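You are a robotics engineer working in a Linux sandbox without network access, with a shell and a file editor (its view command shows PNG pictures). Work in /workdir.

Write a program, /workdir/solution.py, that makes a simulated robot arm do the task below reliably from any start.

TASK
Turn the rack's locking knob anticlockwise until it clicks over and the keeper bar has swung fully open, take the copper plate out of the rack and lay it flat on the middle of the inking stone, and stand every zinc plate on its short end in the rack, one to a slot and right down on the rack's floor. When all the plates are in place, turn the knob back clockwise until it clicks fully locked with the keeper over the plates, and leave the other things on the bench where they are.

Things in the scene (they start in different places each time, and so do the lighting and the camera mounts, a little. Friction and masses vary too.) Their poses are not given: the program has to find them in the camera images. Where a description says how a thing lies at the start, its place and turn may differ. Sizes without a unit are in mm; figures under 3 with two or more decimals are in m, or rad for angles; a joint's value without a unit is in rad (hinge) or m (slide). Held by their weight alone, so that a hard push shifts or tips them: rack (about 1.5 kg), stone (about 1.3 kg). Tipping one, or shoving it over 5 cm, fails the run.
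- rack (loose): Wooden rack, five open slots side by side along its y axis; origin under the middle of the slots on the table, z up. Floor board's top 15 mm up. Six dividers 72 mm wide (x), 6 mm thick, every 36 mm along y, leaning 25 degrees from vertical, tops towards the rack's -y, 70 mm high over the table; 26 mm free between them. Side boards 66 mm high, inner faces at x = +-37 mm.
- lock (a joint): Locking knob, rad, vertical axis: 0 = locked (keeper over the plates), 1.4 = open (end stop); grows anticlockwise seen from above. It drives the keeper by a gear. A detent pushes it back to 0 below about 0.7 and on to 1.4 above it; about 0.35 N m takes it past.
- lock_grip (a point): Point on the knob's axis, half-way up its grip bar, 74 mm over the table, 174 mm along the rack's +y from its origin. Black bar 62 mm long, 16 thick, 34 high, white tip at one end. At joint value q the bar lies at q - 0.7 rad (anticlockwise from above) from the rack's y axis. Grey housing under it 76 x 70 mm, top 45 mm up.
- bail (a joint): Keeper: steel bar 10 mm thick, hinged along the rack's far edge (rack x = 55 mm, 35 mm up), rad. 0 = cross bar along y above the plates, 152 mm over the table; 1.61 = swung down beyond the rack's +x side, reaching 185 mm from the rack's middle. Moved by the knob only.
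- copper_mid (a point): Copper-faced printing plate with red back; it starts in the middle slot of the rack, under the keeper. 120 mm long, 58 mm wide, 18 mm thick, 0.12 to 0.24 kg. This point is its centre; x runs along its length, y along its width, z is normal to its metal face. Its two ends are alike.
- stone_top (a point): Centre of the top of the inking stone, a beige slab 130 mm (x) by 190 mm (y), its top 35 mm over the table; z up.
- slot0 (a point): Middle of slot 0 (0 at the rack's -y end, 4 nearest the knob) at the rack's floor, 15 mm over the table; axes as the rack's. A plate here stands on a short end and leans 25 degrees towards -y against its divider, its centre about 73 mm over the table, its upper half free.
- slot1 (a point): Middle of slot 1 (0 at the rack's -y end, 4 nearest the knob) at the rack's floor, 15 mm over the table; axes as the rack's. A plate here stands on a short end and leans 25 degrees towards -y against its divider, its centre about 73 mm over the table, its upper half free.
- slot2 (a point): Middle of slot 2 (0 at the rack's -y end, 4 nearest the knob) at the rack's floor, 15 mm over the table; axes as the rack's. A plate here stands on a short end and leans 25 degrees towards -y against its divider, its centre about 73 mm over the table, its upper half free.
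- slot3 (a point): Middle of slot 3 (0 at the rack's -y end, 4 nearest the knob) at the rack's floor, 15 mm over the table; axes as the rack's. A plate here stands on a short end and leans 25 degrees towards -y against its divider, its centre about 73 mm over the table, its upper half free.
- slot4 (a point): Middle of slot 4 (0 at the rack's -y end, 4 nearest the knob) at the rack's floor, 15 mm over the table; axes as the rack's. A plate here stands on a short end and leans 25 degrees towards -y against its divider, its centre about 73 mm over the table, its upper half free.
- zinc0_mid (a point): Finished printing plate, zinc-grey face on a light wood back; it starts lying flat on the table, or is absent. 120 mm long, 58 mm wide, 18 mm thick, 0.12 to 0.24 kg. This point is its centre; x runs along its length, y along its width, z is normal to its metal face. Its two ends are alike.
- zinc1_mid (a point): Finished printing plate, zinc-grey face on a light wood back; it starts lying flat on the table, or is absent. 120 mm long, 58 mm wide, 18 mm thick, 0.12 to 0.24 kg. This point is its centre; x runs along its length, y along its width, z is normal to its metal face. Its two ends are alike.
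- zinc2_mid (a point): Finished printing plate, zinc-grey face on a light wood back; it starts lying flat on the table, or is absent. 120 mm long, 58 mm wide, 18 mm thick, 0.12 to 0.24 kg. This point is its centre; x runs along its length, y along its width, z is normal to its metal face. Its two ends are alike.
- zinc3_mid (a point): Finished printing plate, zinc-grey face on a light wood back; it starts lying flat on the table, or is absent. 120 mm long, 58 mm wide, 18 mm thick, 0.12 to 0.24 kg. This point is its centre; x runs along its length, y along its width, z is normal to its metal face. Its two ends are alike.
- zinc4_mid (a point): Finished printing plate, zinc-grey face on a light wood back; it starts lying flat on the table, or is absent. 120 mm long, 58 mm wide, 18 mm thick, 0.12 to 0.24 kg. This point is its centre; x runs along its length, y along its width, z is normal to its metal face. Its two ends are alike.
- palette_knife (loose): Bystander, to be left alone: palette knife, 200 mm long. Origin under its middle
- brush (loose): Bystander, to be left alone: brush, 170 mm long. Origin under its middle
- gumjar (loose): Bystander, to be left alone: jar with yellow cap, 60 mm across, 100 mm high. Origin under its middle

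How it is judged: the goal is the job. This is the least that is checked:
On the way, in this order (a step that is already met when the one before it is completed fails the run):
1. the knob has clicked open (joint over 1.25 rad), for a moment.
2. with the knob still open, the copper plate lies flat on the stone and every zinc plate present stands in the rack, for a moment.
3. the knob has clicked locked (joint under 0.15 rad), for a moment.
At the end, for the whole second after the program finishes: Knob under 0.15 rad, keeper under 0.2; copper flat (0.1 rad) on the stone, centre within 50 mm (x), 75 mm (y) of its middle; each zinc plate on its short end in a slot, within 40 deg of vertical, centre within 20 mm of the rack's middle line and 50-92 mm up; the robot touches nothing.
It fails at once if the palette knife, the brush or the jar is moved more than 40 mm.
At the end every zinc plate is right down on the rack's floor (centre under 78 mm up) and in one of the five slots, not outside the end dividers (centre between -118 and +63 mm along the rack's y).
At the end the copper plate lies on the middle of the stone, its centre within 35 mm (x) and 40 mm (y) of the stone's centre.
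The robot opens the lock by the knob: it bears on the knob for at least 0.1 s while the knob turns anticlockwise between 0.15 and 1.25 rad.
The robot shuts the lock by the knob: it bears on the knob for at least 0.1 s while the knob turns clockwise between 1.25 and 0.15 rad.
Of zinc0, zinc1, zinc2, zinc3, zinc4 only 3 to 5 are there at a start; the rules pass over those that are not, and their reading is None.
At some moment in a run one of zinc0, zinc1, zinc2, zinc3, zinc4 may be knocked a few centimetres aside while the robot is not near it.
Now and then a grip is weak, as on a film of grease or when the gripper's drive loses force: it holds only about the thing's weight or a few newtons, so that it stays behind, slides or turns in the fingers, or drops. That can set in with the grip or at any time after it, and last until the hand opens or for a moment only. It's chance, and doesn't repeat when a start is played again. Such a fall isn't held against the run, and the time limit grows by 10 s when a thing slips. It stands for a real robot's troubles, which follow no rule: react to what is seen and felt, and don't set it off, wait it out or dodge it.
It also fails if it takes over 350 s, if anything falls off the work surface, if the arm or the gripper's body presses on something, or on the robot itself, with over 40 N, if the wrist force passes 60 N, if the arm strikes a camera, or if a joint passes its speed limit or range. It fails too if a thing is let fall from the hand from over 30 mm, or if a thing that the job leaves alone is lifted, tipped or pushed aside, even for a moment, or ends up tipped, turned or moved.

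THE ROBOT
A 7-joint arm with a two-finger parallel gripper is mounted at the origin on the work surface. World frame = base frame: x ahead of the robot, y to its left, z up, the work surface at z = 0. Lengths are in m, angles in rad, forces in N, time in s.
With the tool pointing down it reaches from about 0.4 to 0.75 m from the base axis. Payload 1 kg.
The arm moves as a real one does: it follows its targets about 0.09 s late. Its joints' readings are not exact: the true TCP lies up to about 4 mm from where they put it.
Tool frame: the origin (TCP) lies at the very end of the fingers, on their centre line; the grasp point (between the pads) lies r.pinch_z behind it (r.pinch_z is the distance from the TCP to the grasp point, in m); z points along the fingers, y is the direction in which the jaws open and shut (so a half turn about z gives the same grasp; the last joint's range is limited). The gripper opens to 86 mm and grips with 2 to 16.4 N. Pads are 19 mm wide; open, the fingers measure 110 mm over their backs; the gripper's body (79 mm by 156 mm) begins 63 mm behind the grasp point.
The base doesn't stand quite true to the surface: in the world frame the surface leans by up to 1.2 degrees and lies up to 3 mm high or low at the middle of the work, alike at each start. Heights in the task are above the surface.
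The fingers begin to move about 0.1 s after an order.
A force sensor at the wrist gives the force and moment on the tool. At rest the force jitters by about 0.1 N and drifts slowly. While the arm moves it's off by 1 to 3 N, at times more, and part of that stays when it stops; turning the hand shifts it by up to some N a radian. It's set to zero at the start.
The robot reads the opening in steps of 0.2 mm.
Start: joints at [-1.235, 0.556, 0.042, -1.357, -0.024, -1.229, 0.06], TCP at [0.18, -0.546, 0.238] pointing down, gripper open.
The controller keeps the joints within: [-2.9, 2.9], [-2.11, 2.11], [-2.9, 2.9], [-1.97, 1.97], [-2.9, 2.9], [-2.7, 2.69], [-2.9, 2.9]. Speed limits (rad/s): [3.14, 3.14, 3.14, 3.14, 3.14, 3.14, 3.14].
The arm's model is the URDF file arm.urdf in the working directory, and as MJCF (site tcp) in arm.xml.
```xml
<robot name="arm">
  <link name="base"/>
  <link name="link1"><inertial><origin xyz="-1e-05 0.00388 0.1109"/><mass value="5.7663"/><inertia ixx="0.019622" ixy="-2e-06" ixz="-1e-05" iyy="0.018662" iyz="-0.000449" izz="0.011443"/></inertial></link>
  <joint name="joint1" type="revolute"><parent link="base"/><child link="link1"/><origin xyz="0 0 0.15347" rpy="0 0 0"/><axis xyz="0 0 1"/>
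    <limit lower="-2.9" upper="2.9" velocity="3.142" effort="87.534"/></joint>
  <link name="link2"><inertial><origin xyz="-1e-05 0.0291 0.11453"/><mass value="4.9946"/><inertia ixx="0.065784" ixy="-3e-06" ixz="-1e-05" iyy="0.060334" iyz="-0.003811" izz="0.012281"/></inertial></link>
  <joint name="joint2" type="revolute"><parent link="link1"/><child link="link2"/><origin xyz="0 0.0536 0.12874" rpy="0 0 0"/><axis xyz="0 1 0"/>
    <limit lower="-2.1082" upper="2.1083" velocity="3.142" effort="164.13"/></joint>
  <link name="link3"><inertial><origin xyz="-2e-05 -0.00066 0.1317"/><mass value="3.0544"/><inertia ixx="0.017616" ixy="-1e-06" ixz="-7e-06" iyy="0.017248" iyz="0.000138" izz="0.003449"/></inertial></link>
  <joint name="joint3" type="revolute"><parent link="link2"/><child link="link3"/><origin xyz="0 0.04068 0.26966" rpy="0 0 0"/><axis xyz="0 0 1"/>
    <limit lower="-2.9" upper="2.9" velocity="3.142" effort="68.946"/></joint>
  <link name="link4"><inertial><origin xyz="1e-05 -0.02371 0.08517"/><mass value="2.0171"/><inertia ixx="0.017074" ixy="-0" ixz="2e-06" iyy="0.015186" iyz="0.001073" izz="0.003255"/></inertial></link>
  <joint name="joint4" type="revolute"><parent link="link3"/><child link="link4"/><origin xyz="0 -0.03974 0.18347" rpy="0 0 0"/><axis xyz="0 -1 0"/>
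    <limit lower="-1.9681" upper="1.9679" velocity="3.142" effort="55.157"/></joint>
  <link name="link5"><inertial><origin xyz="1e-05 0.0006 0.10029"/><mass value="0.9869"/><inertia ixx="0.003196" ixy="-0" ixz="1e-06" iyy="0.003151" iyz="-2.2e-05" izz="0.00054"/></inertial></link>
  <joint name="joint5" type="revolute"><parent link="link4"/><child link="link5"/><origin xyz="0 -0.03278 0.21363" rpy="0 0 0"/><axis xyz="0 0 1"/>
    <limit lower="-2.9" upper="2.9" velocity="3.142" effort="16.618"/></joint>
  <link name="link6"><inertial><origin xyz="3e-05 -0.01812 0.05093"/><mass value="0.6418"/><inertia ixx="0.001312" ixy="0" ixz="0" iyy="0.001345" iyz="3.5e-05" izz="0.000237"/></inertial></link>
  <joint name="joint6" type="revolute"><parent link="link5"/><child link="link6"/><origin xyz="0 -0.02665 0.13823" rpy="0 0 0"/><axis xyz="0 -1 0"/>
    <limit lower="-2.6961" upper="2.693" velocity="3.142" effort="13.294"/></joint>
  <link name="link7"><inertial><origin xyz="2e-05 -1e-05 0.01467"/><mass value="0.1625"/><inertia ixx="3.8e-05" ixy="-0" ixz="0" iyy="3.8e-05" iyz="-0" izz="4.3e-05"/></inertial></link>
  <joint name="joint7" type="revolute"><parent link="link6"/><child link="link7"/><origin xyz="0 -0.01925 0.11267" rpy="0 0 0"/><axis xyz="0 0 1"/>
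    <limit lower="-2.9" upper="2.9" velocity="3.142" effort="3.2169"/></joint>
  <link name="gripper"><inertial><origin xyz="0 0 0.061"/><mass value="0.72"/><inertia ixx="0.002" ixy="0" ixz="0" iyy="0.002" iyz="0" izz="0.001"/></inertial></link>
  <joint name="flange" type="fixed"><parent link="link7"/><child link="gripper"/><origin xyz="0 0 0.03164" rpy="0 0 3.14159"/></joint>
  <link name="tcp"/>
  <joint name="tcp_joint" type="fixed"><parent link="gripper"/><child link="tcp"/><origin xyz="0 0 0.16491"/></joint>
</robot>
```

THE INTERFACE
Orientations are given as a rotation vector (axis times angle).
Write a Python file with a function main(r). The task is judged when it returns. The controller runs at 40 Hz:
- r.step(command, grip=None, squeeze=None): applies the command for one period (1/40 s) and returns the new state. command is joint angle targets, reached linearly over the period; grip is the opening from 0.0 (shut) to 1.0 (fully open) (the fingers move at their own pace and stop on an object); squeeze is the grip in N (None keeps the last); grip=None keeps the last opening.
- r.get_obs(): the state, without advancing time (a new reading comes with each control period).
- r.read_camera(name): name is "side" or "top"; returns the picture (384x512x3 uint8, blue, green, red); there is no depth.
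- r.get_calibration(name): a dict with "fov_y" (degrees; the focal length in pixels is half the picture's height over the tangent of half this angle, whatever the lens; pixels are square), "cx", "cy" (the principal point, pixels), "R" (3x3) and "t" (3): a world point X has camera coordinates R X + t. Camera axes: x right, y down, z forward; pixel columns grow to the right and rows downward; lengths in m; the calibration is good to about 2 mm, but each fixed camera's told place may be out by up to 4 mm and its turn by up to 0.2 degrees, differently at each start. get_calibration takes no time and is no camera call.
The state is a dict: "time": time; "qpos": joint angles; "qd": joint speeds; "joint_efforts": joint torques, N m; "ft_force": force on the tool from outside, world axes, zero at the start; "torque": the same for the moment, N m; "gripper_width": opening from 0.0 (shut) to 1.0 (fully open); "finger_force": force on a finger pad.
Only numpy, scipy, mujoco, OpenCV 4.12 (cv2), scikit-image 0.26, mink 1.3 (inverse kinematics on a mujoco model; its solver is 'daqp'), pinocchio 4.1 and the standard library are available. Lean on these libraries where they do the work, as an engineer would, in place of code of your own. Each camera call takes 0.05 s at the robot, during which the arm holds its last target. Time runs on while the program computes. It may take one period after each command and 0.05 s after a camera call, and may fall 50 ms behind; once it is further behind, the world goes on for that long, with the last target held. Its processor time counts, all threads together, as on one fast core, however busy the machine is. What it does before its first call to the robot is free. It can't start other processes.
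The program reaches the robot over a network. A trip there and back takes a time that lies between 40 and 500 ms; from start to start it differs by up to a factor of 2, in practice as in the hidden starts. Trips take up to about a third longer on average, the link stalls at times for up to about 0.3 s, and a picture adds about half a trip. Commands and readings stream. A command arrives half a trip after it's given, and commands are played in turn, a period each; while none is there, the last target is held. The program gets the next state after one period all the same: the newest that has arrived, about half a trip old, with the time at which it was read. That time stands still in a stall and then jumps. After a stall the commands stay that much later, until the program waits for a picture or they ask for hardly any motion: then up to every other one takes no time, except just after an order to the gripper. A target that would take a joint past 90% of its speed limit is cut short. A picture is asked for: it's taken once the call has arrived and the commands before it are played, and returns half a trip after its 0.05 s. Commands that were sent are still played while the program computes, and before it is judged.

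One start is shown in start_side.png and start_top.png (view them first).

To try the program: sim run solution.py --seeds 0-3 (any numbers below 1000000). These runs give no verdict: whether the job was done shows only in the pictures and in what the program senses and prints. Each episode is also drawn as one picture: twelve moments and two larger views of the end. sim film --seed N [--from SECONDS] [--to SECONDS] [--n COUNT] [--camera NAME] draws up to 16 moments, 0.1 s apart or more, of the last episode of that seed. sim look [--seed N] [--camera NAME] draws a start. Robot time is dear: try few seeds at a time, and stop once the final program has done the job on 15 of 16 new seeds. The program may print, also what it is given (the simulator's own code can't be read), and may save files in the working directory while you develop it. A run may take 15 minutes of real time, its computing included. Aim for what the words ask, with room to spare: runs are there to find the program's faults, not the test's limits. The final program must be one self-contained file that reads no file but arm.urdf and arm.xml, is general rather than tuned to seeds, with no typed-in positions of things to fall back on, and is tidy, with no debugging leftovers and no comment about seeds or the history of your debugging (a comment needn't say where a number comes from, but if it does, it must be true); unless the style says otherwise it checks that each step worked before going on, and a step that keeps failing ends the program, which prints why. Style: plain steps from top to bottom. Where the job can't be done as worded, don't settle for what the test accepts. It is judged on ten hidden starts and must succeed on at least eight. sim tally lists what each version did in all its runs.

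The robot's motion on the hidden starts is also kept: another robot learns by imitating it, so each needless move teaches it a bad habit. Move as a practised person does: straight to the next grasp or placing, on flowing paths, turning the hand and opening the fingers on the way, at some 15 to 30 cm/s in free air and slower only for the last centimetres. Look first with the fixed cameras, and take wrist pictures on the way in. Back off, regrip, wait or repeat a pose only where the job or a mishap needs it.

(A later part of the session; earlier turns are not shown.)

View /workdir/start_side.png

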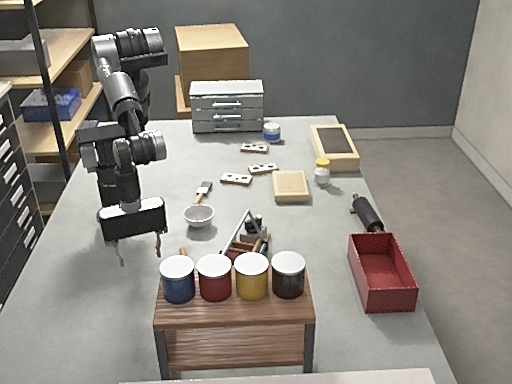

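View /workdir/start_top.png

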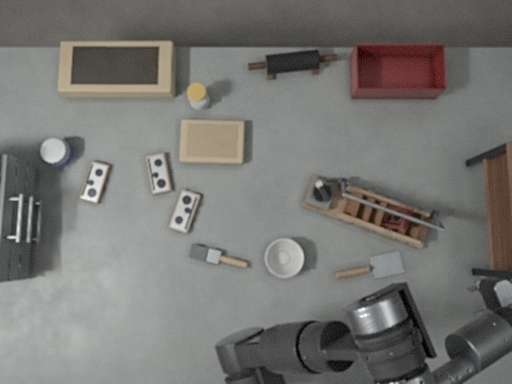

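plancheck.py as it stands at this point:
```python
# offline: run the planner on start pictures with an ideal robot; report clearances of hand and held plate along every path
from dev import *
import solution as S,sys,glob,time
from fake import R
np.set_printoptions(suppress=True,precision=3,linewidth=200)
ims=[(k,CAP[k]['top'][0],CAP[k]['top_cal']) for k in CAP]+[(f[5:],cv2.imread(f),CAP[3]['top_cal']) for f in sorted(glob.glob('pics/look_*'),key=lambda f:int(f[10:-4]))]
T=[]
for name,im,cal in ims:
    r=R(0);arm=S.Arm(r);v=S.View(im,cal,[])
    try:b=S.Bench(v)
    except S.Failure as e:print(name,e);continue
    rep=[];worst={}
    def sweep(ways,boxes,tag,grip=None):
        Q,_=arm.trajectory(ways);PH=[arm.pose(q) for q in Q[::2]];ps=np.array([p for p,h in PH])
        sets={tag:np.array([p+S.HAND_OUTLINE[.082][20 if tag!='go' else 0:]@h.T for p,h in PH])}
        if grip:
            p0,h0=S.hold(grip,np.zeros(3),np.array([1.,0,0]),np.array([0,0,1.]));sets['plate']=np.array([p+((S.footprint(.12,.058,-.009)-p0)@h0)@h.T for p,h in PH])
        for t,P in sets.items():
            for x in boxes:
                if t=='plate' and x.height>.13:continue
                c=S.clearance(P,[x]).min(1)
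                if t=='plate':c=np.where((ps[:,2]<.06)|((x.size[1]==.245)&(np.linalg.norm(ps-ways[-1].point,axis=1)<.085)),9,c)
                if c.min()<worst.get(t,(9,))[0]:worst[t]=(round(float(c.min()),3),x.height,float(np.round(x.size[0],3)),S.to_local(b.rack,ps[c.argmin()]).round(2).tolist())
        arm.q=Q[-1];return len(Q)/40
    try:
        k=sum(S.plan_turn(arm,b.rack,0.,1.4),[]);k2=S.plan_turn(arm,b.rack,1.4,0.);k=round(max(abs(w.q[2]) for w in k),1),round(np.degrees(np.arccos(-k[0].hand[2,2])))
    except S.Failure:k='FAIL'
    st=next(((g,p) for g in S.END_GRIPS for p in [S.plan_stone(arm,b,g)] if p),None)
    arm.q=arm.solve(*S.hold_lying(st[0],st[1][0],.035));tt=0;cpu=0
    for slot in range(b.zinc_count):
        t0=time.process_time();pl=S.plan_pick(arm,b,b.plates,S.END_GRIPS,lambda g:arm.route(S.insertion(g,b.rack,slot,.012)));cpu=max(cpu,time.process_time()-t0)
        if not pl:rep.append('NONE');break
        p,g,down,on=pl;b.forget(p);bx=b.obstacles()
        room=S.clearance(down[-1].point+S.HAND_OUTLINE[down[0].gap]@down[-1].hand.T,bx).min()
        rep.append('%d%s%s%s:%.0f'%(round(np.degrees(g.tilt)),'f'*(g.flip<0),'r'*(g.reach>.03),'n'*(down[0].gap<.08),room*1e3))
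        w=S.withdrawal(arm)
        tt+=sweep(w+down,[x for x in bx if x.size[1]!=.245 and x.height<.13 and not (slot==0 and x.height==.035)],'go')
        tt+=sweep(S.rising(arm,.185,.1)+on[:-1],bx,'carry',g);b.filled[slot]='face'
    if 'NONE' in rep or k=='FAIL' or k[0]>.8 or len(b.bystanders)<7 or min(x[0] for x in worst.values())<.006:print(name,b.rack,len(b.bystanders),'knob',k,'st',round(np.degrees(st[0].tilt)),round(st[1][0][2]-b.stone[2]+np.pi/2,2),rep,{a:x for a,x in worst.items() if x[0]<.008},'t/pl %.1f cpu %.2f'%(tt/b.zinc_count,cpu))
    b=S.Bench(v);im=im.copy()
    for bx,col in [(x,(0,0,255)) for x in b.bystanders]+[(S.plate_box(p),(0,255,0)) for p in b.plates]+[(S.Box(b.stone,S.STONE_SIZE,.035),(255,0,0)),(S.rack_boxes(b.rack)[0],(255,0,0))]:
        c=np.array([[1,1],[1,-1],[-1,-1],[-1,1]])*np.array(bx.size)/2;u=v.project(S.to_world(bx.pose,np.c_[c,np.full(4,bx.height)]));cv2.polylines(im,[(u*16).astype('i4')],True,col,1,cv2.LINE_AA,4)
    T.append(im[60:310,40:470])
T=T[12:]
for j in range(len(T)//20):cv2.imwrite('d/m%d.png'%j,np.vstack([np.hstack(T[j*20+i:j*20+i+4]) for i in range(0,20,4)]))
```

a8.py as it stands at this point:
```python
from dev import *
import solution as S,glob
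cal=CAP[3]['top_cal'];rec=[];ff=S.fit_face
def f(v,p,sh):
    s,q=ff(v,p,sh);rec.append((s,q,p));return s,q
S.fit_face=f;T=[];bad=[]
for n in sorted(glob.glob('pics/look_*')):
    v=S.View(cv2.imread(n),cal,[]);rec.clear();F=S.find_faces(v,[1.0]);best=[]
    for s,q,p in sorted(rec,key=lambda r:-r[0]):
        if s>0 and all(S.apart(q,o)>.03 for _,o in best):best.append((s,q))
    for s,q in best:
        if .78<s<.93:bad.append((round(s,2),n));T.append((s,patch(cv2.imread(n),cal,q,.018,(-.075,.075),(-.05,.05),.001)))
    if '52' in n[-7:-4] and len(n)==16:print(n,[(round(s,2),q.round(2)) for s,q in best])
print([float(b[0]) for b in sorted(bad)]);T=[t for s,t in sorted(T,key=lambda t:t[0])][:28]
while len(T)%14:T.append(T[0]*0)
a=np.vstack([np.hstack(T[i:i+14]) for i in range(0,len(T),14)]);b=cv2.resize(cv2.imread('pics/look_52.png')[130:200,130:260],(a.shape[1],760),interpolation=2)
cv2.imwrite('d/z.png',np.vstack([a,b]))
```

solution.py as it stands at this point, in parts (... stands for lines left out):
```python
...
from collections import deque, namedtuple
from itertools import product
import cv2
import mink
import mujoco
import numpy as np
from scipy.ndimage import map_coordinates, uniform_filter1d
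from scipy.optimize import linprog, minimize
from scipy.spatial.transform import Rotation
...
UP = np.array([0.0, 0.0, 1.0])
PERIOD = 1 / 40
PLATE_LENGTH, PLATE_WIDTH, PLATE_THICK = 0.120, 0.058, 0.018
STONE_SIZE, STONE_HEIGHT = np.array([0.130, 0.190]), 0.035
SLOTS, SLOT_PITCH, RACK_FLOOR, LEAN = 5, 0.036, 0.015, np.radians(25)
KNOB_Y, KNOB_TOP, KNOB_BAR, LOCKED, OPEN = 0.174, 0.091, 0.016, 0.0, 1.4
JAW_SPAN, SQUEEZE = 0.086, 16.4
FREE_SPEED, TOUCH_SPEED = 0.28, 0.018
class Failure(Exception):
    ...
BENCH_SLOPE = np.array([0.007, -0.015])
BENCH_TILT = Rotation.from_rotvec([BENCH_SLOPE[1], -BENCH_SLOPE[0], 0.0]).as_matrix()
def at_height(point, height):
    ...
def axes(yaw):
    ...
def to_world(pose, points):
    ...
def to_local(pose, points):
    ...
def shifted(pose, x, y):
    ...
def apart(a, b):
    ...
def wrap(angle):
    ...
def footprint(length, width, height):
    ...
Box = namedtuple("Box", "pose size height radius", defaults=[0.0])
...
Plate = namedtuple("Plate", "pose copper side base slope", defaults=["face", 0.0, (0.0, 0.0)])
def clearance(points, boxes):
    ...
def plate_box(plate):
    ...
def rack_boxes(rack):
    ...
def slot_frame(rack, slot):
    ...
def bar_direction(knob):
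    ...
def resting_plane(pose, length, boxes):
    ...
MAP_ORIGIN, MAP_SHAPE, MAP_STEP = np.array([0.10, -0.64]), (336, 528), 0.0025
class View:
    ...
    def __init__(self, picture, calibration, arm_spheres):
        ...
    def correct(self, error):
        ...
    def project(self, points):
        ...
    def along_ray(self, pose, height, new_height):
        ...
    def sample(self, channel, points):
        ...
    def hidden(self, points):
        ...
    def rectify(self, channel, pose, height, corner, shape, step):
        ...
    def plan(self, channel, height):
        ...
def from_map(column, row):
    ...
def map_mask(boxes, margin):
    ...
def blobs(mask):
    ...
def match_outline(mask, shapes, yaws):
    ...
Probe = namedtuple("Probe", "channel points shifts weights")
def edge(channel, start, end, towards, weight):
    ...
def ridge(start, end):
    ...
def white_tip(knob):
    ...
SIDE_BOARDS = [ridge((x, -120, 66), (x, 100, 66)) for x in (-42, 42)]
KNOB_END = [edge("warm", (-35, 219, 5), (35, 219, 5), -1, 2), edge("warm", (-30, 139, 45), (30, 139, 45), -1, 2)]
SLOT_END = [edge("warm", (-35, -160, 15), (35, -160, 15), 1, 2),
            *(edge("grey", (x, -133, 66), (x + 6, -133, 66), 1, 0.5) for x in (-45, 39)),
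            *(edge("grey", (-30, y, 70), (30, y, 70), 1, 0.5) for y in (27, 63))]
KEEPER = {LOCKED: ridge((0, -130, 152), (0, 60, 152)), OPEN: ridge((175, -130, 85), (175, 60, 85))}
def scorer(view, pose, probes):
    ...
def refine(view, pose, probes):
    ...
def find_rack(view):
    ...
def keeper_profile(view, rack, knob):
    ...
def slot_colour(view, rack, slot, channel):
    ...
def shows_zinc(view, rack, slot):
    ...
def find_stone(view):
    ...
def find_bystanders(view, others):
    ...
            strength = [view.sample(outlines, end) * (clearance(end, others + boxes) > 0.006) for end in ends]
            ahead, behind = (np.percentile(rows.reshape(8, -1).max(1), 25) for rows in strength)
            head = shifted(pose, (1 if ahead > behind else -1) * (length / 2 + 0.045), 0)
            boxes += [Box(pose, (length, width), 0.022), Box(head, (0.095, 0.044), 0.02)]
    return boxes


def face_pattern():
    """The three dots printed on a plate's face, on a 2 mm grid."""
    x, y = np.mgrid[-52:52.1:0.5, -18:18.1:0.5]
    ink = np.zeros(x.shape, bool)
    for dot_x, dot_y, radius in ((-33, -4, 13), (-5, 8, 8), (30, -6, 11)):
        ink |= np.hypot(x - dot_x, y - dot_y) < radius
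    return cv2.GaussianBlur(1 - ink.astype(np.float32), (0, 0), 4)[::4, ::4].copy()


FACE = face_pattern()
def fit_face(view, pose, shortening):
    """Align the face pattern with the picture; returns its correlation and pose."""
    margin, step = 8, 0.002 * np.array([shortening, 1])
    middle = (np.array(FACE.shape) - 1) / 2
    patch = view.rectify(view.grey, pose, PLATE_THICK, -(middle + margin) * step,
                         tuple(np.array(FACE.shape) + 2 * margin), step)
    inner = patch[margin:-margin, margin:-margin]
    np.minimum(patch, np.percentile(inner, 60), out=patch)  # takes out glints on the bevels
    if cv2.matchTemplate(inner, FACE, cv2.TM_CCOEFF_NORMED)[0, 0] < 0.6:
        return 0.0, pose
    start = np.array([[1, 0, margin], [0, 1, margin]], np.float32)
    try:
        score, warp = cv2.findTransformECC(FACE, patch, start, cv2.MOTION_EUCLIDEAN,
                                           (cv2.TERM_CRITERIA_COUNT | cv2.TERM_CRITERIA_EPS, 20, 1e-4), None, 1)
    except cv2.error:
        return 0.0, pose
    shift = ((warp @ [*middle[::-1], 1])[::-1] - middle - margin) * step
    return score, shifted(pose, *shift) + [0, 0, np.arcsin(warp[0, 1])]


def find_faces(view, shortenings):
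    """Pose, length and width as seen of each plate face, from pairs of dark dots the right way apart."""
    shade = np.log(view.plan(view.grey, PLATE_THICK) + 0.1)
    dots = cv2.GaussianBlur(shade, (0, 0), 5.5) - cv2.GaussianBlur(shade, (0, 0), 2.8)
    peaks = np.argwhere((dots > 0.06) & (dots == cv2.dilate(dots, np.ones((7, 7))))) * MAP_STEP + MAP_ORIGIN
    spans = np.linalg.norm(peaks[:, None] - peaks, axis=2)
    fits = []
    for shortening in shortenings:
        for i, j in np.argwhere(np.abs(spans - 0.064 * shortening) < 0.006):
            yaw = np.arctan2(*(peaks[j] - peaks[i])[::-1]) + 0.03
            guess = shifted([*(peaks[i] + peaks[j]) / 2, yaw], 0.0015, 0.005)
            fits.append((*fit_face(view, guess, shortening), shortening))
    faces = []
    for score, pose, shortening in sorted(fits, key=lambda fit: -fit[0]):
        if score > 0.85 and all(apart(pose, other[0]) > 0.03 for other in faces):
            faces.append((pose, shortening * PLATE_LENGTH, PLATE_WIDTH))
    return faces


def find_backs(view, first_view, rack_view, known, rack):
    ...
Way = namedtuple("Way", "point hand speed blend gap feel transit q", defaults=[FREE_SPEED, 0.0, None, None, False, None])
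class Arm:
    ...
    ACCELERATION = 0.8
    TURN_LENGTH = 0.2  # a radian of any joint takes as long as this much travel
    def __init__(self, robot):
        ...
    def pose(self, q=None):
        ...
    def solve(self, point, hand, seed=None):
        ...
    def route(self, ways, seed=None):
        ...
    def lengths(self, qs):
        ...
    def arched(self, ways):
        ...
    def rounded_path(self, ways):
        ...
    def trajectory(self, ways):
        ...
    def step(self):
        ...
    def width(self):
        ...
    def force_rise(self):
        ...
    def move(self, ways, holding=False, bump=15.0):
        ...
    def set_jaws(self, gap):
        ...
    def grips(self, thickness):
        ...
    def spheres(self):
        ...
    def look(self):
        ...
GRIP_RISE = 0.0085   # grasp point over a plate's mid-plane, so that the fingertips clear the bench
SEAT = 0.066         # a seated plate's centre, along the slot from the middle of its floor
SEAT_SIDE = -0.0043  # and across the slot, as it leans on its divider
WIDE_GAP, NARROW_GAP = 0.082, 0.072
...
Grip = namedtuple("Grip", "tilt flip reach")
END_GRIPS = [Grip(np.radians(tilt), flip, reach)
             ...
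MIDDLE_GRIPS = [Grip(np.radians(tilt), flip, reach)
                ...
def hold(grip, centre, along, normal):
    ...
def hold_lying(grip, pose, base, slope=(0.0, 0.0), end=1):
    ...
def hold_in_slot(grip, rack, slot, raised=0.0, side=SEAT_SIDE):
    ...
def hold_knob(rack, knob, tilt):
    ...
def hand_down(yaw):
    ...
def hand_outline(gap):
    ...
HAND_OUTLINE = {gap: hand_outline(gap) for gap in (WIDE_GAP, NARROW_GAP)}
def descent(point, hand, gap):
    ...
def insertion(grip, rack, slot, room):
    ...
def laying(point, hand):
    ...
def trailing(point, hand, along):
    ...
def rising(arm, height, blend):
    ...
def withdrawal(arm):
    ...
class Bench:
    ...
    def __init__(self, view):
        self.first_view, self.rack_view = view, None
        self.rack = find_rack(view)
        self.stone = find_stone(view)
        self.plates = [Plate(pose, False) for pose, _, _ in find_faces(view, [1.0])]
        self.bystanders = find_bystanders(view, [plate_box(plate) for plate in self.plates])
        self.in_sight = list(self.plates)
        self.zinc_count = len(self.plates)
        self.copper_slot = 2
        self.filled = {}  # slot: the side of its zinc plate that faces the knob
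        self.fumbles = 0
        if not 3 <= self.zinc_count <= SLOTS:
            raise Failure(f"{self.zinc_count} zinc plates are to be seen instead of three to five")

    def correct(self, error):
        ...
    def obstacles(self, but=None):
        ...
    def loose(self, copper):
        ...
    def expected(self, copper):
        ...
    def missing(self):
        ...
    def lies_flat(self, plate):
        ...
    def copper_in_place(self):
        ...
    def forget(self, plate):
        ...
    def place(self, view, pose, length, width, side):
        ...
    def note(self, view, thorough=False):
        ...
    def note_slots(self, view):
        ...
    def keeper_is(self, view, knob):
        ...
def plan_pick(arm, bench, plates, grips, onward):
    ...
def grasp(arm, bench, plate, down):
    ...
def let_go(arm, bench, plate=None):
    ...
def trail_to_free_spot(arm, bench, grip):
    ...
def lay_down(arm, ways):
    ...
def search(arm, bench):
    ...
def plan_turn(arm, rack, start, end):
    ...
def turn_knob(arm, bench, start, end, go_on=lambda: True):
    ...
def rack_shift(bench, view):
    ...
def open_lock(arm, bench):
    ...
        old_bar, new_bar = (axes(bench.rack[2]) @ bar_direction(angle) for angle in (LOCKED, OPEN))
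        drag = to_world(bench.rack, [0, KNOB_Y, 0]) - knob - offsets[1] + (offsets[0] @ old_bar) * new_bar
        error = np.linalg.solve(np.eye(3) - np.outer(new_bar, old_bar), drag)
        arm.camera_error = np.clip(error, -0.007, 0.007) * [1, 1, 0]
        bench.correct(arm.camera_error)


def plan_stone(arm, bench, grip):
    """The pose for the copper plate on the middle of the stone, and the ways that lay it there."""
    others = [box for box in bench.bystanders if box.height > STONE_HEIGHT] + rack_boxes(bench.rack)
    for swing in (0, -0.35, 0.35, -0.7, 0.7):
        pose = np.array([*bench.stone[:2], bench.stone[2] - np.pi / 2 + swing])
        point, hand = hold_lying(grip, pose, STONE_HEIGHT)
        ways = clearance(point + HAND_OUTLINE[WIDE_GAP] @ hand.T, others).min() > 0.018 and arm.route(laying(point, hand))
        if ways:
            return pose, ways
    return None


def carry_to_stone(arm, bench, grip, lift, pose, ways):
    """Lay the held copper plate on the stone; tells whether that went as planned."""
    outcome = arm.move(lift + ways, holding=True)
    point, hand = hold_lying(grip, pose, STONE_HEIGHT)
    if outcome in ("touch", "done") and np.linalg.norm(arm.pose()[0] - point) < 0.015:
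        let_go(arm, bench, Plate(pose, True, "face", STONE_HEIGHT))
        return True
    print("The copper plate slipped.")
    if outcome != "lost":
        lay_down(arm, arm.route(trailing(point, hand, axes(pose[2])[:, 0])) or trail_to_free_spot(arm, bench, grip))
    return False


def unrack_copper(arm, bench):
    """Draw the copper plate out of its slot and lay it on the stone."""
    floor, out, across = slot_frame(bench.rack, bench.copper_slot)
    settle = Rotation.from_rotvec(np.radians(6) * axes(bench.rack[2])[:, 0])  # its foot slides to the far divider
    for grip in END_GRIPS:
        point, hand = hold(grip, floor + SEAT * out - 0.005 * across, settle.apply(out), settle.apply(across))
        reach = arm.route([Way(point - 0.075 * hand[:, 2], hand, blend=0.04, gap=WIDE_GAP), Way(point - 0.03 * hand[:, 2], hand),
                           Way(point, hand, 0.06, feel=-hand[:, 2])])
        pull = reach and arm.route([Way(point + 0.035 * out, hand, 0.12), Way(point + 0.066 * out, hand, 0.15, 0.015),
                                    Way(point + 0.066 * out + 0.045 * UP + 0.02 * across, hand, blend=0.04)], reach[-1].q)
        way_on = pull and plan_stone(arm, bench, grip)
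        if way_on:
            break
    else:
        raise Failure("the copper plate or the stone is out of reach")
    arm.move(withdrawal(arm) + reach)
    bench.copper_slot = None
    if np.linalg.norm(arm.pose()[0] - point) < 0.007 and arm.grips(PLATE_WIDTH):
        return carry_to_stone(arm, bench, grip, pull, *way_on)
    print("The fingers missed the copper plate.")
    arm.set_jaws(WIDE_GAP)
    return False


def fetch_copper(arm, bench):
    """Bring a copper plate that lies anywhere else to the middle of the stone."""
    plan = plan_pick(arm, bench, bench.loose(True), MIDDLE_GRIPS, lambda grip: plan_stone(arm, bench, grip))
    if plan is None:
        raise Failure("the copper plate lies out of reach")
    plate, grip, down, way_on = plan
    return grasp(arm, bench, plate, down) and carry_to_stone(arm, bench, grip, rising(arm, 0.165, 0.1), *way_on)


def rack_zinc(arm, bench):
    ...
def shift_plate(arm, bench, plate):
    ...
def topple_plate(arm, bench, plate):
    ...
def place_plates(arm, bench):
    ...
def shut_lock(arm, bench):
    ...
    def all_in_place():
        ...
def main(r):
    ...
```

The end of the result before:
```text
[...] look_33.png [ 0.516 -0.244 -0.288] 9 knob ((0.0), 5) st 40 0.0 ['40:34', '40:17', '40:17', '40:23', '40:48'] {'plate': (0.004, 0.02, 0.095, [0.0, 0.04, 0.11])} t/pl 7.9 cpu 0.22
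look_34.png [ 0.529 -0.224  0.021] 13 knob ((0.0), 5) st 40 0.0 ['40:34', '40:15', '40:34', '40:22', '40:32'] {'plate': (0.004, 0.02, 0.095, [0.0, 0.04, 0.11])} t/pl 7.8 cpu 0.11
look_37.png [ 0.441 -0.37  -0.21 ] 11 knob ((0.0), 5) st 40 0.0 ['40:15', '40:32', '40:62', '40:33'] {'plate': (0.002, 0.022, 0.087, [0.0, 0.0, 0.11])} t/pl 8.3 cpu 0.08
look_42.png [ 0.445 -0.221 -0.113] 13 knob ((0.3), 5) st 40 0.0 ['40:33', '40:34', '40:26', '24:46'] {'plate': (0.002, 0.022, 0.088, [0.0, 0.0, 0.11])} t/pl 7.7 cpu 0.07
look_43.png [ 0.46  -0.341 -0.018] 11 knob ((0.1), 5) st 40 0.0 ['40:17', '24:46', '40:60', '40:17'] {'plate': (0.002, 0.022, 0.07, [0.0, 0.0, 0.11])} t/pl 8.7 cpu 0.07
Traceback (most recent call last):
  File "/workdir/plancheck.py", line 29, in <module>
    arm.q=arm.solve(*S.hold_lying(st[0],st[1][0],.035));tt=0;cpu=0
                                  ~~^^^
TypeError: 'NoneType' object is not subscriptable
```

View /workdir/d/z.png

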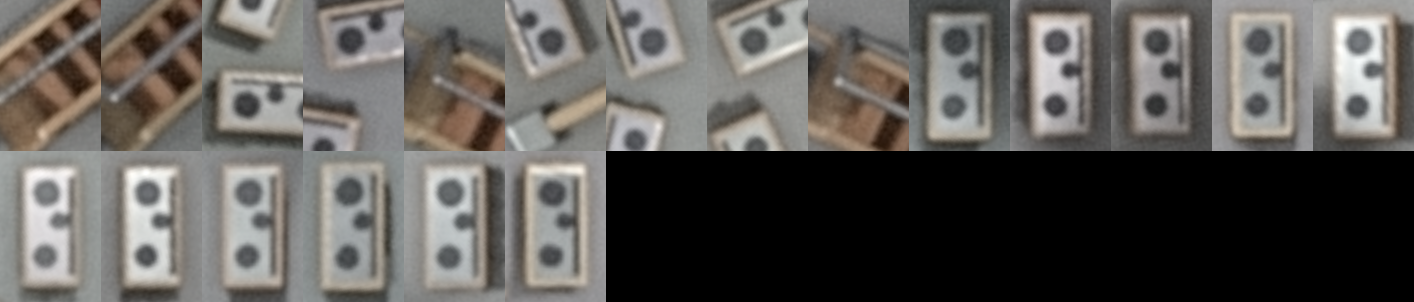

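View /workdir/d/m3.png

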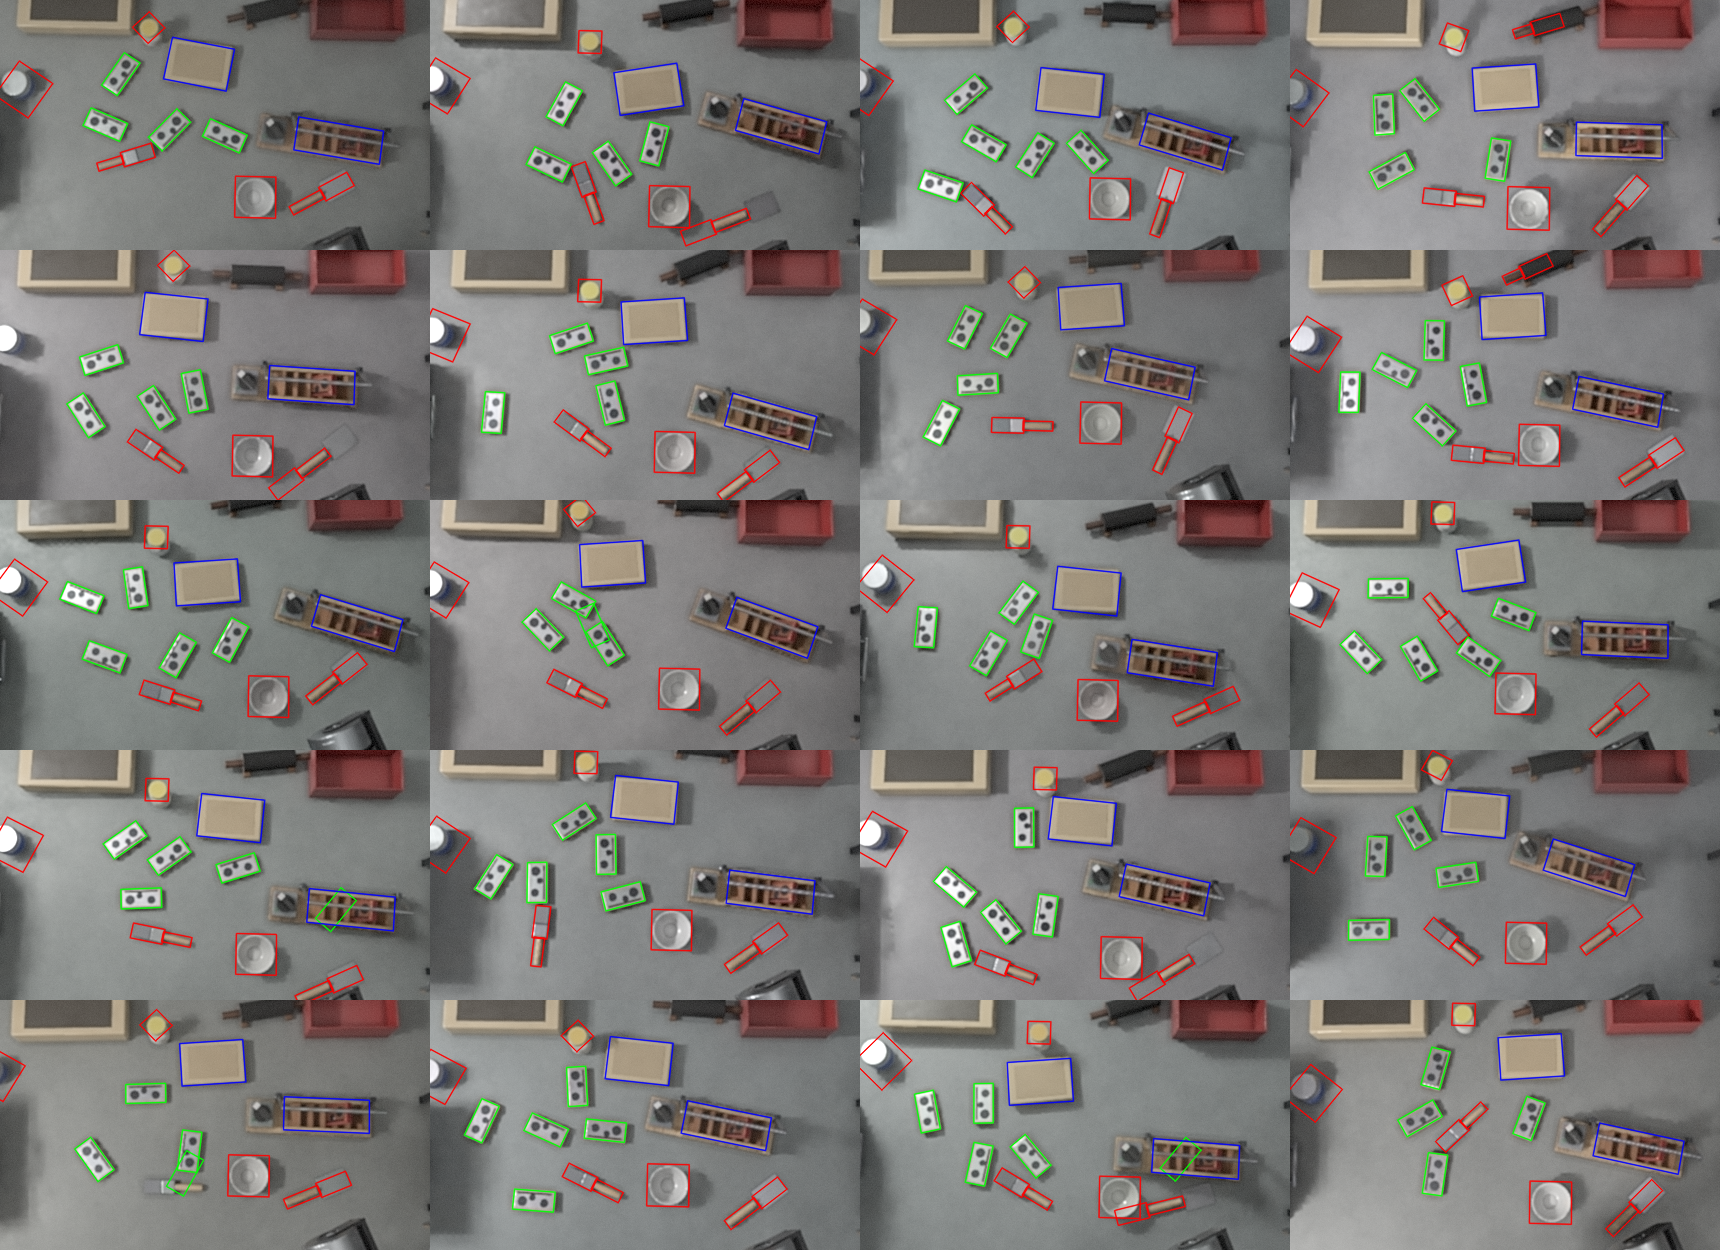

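```bash
cd /workdir; python - <<'E'
exec(open('ed.py').read())
rep('''def face_pattern():
    """The three dots printed on a plate's face, on a 2 mm grid."""''','''DOTS = ((-33, -4, 13), (-5, 8, 8), (30, -6, 11))  # x, y and radius (mm) of the dots on a plate's face


def face_pattern():
    """A plate's face on a 2 mm grid."""''')
rep("in ((-33, -4, 13), (-5, 8, 8), (30, -6, 11)):","in DOTS:")
rep('''returns its correlation and pose."""''','''returns the correlation of its worst dot, and its pose."""''')
rep("        score, warp = cv2.findTransformECC(FACE, patch, start, cv2.MOTION_EUCLIDEAN,\n                                           (","        _, warp = cv2.findTransformECC(FACE, patch, start, cv2.MOTION_EUCLIDEAN,\n                                       (")
rep('''    shift = ((warp @''','''    aligned = cv2.warpAffine(patch, warp, FACE.shape[::-1], flags=cv2.INTER_LINEAR | cv2.WARP_INVERSE_MAP)
    x, y = 2 * (np.indices(FACE.shape) - middle[:, None, None])
    around = [np.hypot(x - dot_x, y - dot_y) < radius + 7 for dot_x, dot_y, radius in DOTS]
    score = min(cv2.matchTemplate(aligned[cells], FACE[cells], cv2.TM_CCOEFF_NORMED)[0, 0] for cells in around)
    shift = ((warp @''')
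rep("if score > 0.85 and","if score > 0.8 and")
rep('''find_bystanders(view, [plate_box(plate) for plate in self.plates])''','''find_bystanders(view, [Box(shifted(self.rack, 0.005, 0.02), (0.12, 0.42), 0.07)]
                                          + [plate_box(plate) for plate in self.plates])''')
between('def plan_stone','def carry_to_stone','''def plan_stone(arm, bench, grip, needed):
    """A pose on the middle of the stone with this much room round the hand, and the ways to lay the copper there."""
    others = [box for box in bench.bystanders if box.height > STONE_HEIGHT] + rack_boxes(bench.rack)
    for swing in (0, -0.35, 0.35, -0.7, 0.7, -1.05, 1.05):
        pose = np.array([*bench.stone[:2], bench.stone[2] - np.pi / 2 + swing])
        point, hand = hold_lying(grip, pose, STONE_HEIGHT)
        ways = clearance(point + HAND_OUTLINE[WIDE_GAP] @ hand.T, others).min() > needed and arm.route(laying(point, hand))
        if ways:
            return pose, ways
    return None


''')
rep("    for grip in END_GRIPS:\n        point, hand = hold(grip, floor","    for needed, grip in product((0.018, 0.005), END_GRIPS[:6]):\n        point, hand = hold(grip, floor")
rep("pull and plan_stone(arm, bench, grip)","pull and plan_stone(arm, bench, grip, needed)")
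rep("lambda grip: plan_stone(arm, bench, grip))","lambda grip: plan_stone(arm, bench, grip, 0.008))")
save()
s=open('plancheck.py').read().replace("for g in S.END_GRIPS for p in [S.plan_stone(arm,b,g)]","for nd in (.018,.005) for g in S.END_GRIPS[:6] for p in [S.plan_stone(arm,b,g,nd)]");open('plancheck.py','w').write(s)
s=open('a8.py').read().replace("if .78<s<.93:","if .6<s<.93:");open('a8.py','w').write(s)
E
python a8.py|tail -1; python plancheck.py | sed 's/np.float64//g'
```

View /workdir/d/m4.png

```text
[0.6000000238418579, 0.6000000238418579, 0.6000000238418579, 0.6000000238418579, 0.6100000143051147, 0.6100000143051147, 0.6100000143051147, 0.6100000143051147, 0.6100000143051147, 0.6100000143051147, 0.6100000143051147, 0.6100000143051147, 0.6100000143051147, 0.6100000143051147, 0.6100000143051147, 0.6100000143051147, 0.6100000143051147, 0.6100000143051147, 0.6200000047683716, 0.6200000047683716, 0.6200000047683716, 0.6200000047683716, 0.6299999952316284, 0.6299999952316284, 0.6299999952316284, 0.6299999952316284, 0.6299999952316284, 0.6299999952316284, 0.6299999952316284, 0.6399999856948853, 0.6399999856948853, 0.6499999761581421, 0.6600000262260437, 0.6700000166893005, 0.7099999785423279, 0.7200000286102295, 0.7799999713897705, 0.8100000023841858, 0.8100000023841858, 0.8199999928474426, 0.8199999928474426, 0.8199999928474426, 0.8199999928474426, 0.8199999928474426, 0.8199999928474426, 0.8199999928474426, 0.8199999928474426, 0.8199999928474426, 0.8199999928474426, 0.8299999833106995, 0.8299999833106995, 0.8299999833106995, 0.8299999833106995, 0.8299999833106995, 0.8299999833106995, 0.8299999833106995, 0.8299999833106995, 0.8299999833106995, 0.8299999833106995, 0.8299999833106995, 0.8299999833106995, 0.8299999833106995, 0.8299999833106995, 0.8399999737739563, 0.8399999737739563, 0.8399999737739563, 0.8399999737739563, 0.8399999737739563, 0.8399999737739563, 0.8399999737739563, 0.8399999737739563, 0.8399999737739563, 0.8399999737739563, 0.8399999737739563, 0.8399999737739563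, 0.8399999737739563, 0.8399999737739563, 0.8399999737739563, 0.8399999737739563, 0.8399999737739563, 0.8399999737739563, 0.8500000238418579, 0.8500000238418579, 0.8500000238418579, 0.8500000238418579, 0.8500000238418579, 0.8500000238418579, 0.8500000238418579, 0.8500000238418579, 0.8500000238418579, 0.8500000238418579, 0.8500000238418579, 0.8500000238418579, 0.8500000238418579, 0.8500000238418579, 0.8500000238418579, 0.8500000238418579, 0.8500000238418579, 0.8500000238418579, 0.8500000238418579, 0.8500000238418579, 0.8500000238418579, 0.8500000238418579, 0.8500000238418579, 0.8500000238418579, 0.8500000238418579, 0.8500000238418579, 0.8500000238418579, 0.8500000238418579, 0.8500000238418579, 0.8500000238418579, 0.8500000238418579, 0.8500000238418579, 0.8500000238418579, 0.8500000238418579, 0.8500000238418579, 0.8500000238418579, 0.8500000238418579, 0.8500000238418579, 0.8500000238418579, 0.8500000238418579, 0.8500000238418579, 0.8500000238418579, 0.8500000238418579, 0.8500000238418579, 0.8500000238418579, 0.8500000238418579, 0.8500000238418579, 0.8500000238418579, 0.8500000238418579, 0.8500000238418579, 0.8500000238418579, 0.8500000238418579, 0.8500000238418579, 0.8500000238418579, 0.8500000238418579, 0.8500000238418579, 0.8500000238418579, 0.8500000238418579, 0.8500000238418579, 0.8600000143051147, 0.8600000143051147, 0.8600000143051147, 0.8600000143051147, 0.8600000143051147, 0.8600000143051147, 0.8600000143051147, 0.8600000143051147, 0.8600000143051147, 0.8600000143051147, 0.8600000143051147, 0.8600000143051147, 0.8600000143051147, 0.8600000143051147, 0.8600000143051147, 0.8600000143051147, 0.8600000143051147, 0.8600000143051147, 0.8600000143051147, 0.8600000143051147, 0.8600000143051147, 0.8600000143051147, 0.8600000143051147, 0.8600000143051147, 0.8600000143051147, 0.8600000143051147, 0.8600000143051147, 0.8600000143051147, 0.8600000143051147, 0.8600000143051147, 0.8600000143051147, 0.8600000143051147, 0.8600000143051147, 0.8600000143051147, 0.8600000143051147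, 0.8600000143051147, 0.8600000143051147, 0.8600000143051147, 0.8600000143051147, 0.8600000143051147, 0.8600000143051147, 0.8600000143051147, 0.8600000143051147, 0.8600000143051147, 0.8600000143051147, 0.8600000143051147, 0.8600000143051147, 0.8600000143051147, 0.8600000143051147, 0.8600000143051147, 0.8600000143051147, 0.8600000143051147, 0.8600000143051147, 0.8600000143051147, 0.8600000143051147, 0.8600000143051147, 0.8600000143051147, 0.8600000143051147, 0.8600000143051147, 0.8600000143051147, 0.8700000047683716, 0.8700000047683716, 0.8700000047683716, 0.8700000047683716, 0.8700000047683716, 0.8700000047683716, 0.8700000047683716, 0.8700000047683716, 0.8700000047683716, 0.8700000047683716, 0.8700000047683716, 0.8700000047683716, 0.8700000047683716, 0.8700000047683716, 0.8700000047683716, 0.8700000047683716, 0.8700000047683716, 0.8700000047683716, 0.8700000047683716, 0.8700000047683716, 0.8700000047683716, 0.8700000047683716, 0.8700000047683716, 0.8700000047683716, 0.8700000047683716, 0.8700000047683716, 0.8700000047683716, 0.8700000047683716, 0.8700000047683716, 0.8700000047683716, 0.8700000047683716, 0.8700000047683716, 0.8700000047683716, 0.8700000047683716, 0.8700000047683716, 0.8700000047683716, 0.8700000047683716, 0.8700000047683716, 0.8700000047683716, 0.8700000047683716, 0.8700000047683716, 0.8700000047683716, 0.8700000047683716, 0.8700000047683716, 0.8700000047683716, 0.8700000047683716, 0.8700000047683716, 0.8700000047683716, 0.8700000047683716, 0.8700000047683716, 0.8700000047683716, 0.8700000047683716, 0.8700000047683716, 0.8700000047683716, 0.8700000047683716, 0.8700000047683716, 0.8700000047683716, 0.8700000047683716, 0.8700000047683716, 0.8700000047683716, 0.8700000047683716, 0.8700000047683716, 0.8700000047683716, 0.8700000047683716, 0.8700000047683716, 0.8700000047683716, 0.8700000047683716, 0.8700000047683716, 0.8799999952316284, 0.8799999952316284, 0.8799999952316284, 0.8799999952316284, 0.8799999952316284, 0.8799999952316284, 0.8799999952316284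, 0.8799999952316284, 0.8799999952316284, 0.8799999952316284, 0.8799999952316284, 0.8799999952316284, 0.8799999952316284, 0.8799999952316284, 0.8799999952316284, 0.8799999952316284, 0.8799999952316284, 0.8799999952316284, 0.8799999952316284, 0.8799999952316284, 0.8799999952316284, 0.8799999952316284, 0.8799999952316284, 0.8799999952316284, 0.8799999952316284, 0.8799999952316284, 0.8799999952316284, 0.8799999952316284, 0.8799999952316284, 0.8799999952316284, 0.8799999952316284, 0.8799999952316284, 0.8799999952316284, 0.8799999952316284, 0.8799999952316284, 0.8799999952316284, 0.8799999952316284, 0.8799999952316284, 0.8799999952316284, 0.8799999952316284, 0.8799999952316284, 0.8799999952316284, 0.8799999952316284, 0.8799999952316284, 0.8799999952316284, 0.8799999952316284, 0.8799999952316284, 0.8799999952316284, 0.8799999952316284, 0.8799999952316284, 0.8799999952316284, 0.8799999952316284, 0.8799999952316284, 0.8799999952316284, 0.8799999952316284, 0.8799999952316284, 0.8799999952316284, 0.8799999952316284, 0.8799999952316284, 0.8799999952316284, 0.8799999952316284, 0.8799999952316284, 0.8899999856948853, 0.8899999856948853, 0.8899999856948853, 0.8899999856948853, 0.8899999856948853, 0.8899999856948853, 0.8899999856948853, 0.8899999856948853, 0.8899999856948853, 0.8899999856948853, 0.8899999856948853, 0.8899999856948853, 0.8899999856948853, 0.8899999856948853, 0.8899999856948853, 0.8899999856948853, 0.8899999856948853, 0.8899999856948853, 0.8899999856948853, 0.8899999856948853, 0.8899999856948853, 0.8899999856948853, 0.8899999856948853, 0.8899999856948853, 0.8899999856948853, 0.8899999856948853, 0.8899999856948853, 0.8899999856948853, 0.8899999856948853, 0.8899999856948853, 0.8899999856948853, 0.8899999856948853, 0.8899999856948853, 0.8899999856948853, 0.8899999856948853, 0.8899999856948853, 0.8899999856948853, 0.8899999856948853, 0.8899999856948853, 0.8899999856948853, 0.8899999856948853, 0.8899999856948853, 0.8899999856948853, 0.8999999761581421, 0.8999999761581421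, 0.8999999761581421, 0.8999999761581421, 0.8999999761581421, 0.8999999761581421, 0.8999999761581421, 0.8999999761581421, 0.8999999761581421, 0.8999999761581421, 0.8999999761581421, 0.8999999761581421, 0.8999999761581421, 0.8999999761581421, 0.8999999761581421, 0.8999999761581421, 0.8999999761581421, 0.8999999761581421, 0.8999999761581421, 0.8999999761581421, 0.8999999761581421, 0.8999999761581421, 0.8999999761581421, 0.8999999761581421, 0.8999999761581421, 0.8999999761581421, 0.8999999761581421, 0.8999999761581421, 0.8999999761581421, 0.8999999761581421, 0.8999999761581421, 0.8999999761581421, 0.8999999761581421, 0.8999999761581421, 0.8999999761581421, 0.8999999761581421, 0.8999999761581421, 0.8999999761581421, 0.8999999761581421, 0.8999999761581421, 0.8999999761581421, 0.8999999761581421, 0.8999999761581421, 0.9100000262260437, 0.9100000262260437, 0.9100000262260437, 0.9100000262260437, 0.9100000262260437, 0.9100000262260437, 0.9100000262260437, 0.9100000262260437, 0.9100000262260437, 0.9100000262260437, 0.9100000262260437, 0.9100000262260437, 0.9100000262260437, 0.9100000262260437, 0.9100000262260437, 0.9100000262260437, 0.9100000262260437, 0.9100000262260437, 0.9100000262260437, 0.9100000262260437, 0.9100000262260437, 0.9100000262260437, 0.9100000262260437, 0.9100000262260437, 0.9100000262260437, 0.9100000262260437, 0.9200000166893005, 0.9200000166893005, 0.9200000166893005, 0.9200000166893005, 0.9200000166893005, 0.9200000166893005, 0.9200000166893005, 0.9200000166893005, 0.9200000166893005, 0.9200000166893005, 0.9200000166893005, 0.9200000166893005, 0.9200000166893005, 0.9200000166893005, 0.9200000166893005, 0.9200000166893005, 0.9200000166893005, 0.9200000166893005, 0.9200000166893005, 0.9300000071525574, 0.9300000071525574, 0.9300000071525574, 0.9300000071525574, 0.9300000071525574, 0.9300000071525574, 0.9300000071525574]
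look_22.png [ 0.548 -0.364  0.048] 5 knob ((0.0), 6) st 40 0.0 ['40:15', '40:59', '40:92', '16:14'] {} t/pl 8.5 cpu 0.13
look_24.png [ 0.482 -0.309 -0.136] 7 knob ((0.0), 5) st 40 0.0 ['40:22', '40:24', '40:66', '16:35', '32:1'] {'go': (0.001, 0.091, 0.064, [-0.04, 0.28, 0.04]), 'carry': (0.001, 0.091, 0.064, [-0.04, 0.28, 0.02])} t/pl 8.3 cpu 0.23
look_51.png [ 0.422 -0.406 -0.109] 7 knob ((0.1), 5) st 40 0.0 ['40:14', '40:33', '40:60', '40:89', '32:7'] {'go': (0.007, 0.1, 0.066, [0.12, 0.62, 0.04]), 'carry': (0.005, 0.1, 0.066, [0.13, 0.62, 0.04])} t/pl 8.9 cpu 0.11
look_53.png [ 0.519 -0.217 -0.004] 11 knob ((0.0), 5) st 16 -0.35 ['40:64', '40:16', '40:41', '16:5'] {'go': (0.005, 0.091, 0.064, [-0.08, 0.27, 0.04]), 'carry': (0.003, 0.091, 0.064, [-0.08, 0.27, 0.04])} t/pl 7.1 cpu 0.09
look_74.png [ 0.382 -0.149 -0.076] 9 knob ((0.6), 18) st 40 0.35 ['40:56', '40:14', '40:18', '40:114'] {'plate': (-0.009, 0.08, 0.12, [0.12, 0.6, 0.09])} t/pl 7.6 cpu 0.09
look_90.png [ 0.505 -0.184 -0.201] 7 knob ((0.0), 5) st 40 -0.35 ['40:32', '40:49', '32:20', '40:98'] {'go': (0.005, 0.09, 0.012, [0.16, 0.17, 0.05])} t/pl 8.0 cpu 0.09
look_95.png [ 0.499 -0.333 -0.333] 7 knob ((0.0), 5) st 40 0.0 ['32:39', '40:34', '40r:3'] {'go': (0.003, 0.035, 0.13, [-0.12, 0.53, 0.04])} t/pl 8.1 cpu 0.08
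look_110.png [ 0.561 -0.283 -0.147] 6 knob ((0.0), 5) st 40 0.0 ['40:29', '32:15', '40:43', '40:177'] {} t/pl 7.4 cpu 0.10
look_118.png [ 0.482 -0.24  -0.269] 6 knob ((0.0), 5) st 40 0.0 ['40:17', '40:89', '24:12'] {} t/pl 7.9 cpu 0.07
look_119.png [ 0.391 -0.216 -0.231] 5 knob ((0.3), 8) st 40 0.0 ['40:28', '40:70', '40:75'] {} t/pl 7.9 cpu 0.08
look_132.png [ 0.396 -0.133 -0.234] 4 knob ((0.2), 8) st 40 0.35 ['40:25', '40:33', '40:62', '40:34', '40:74'] {} t/pl 8.3 cpu 0.11
look_136.png [ 0.459 -0.337 -0.055] 5 knob ((0.1), 5) st 40 0.0 ['40:32', '40:34', '40:29'] {} t/pl 8.6 cpu 0.04
```

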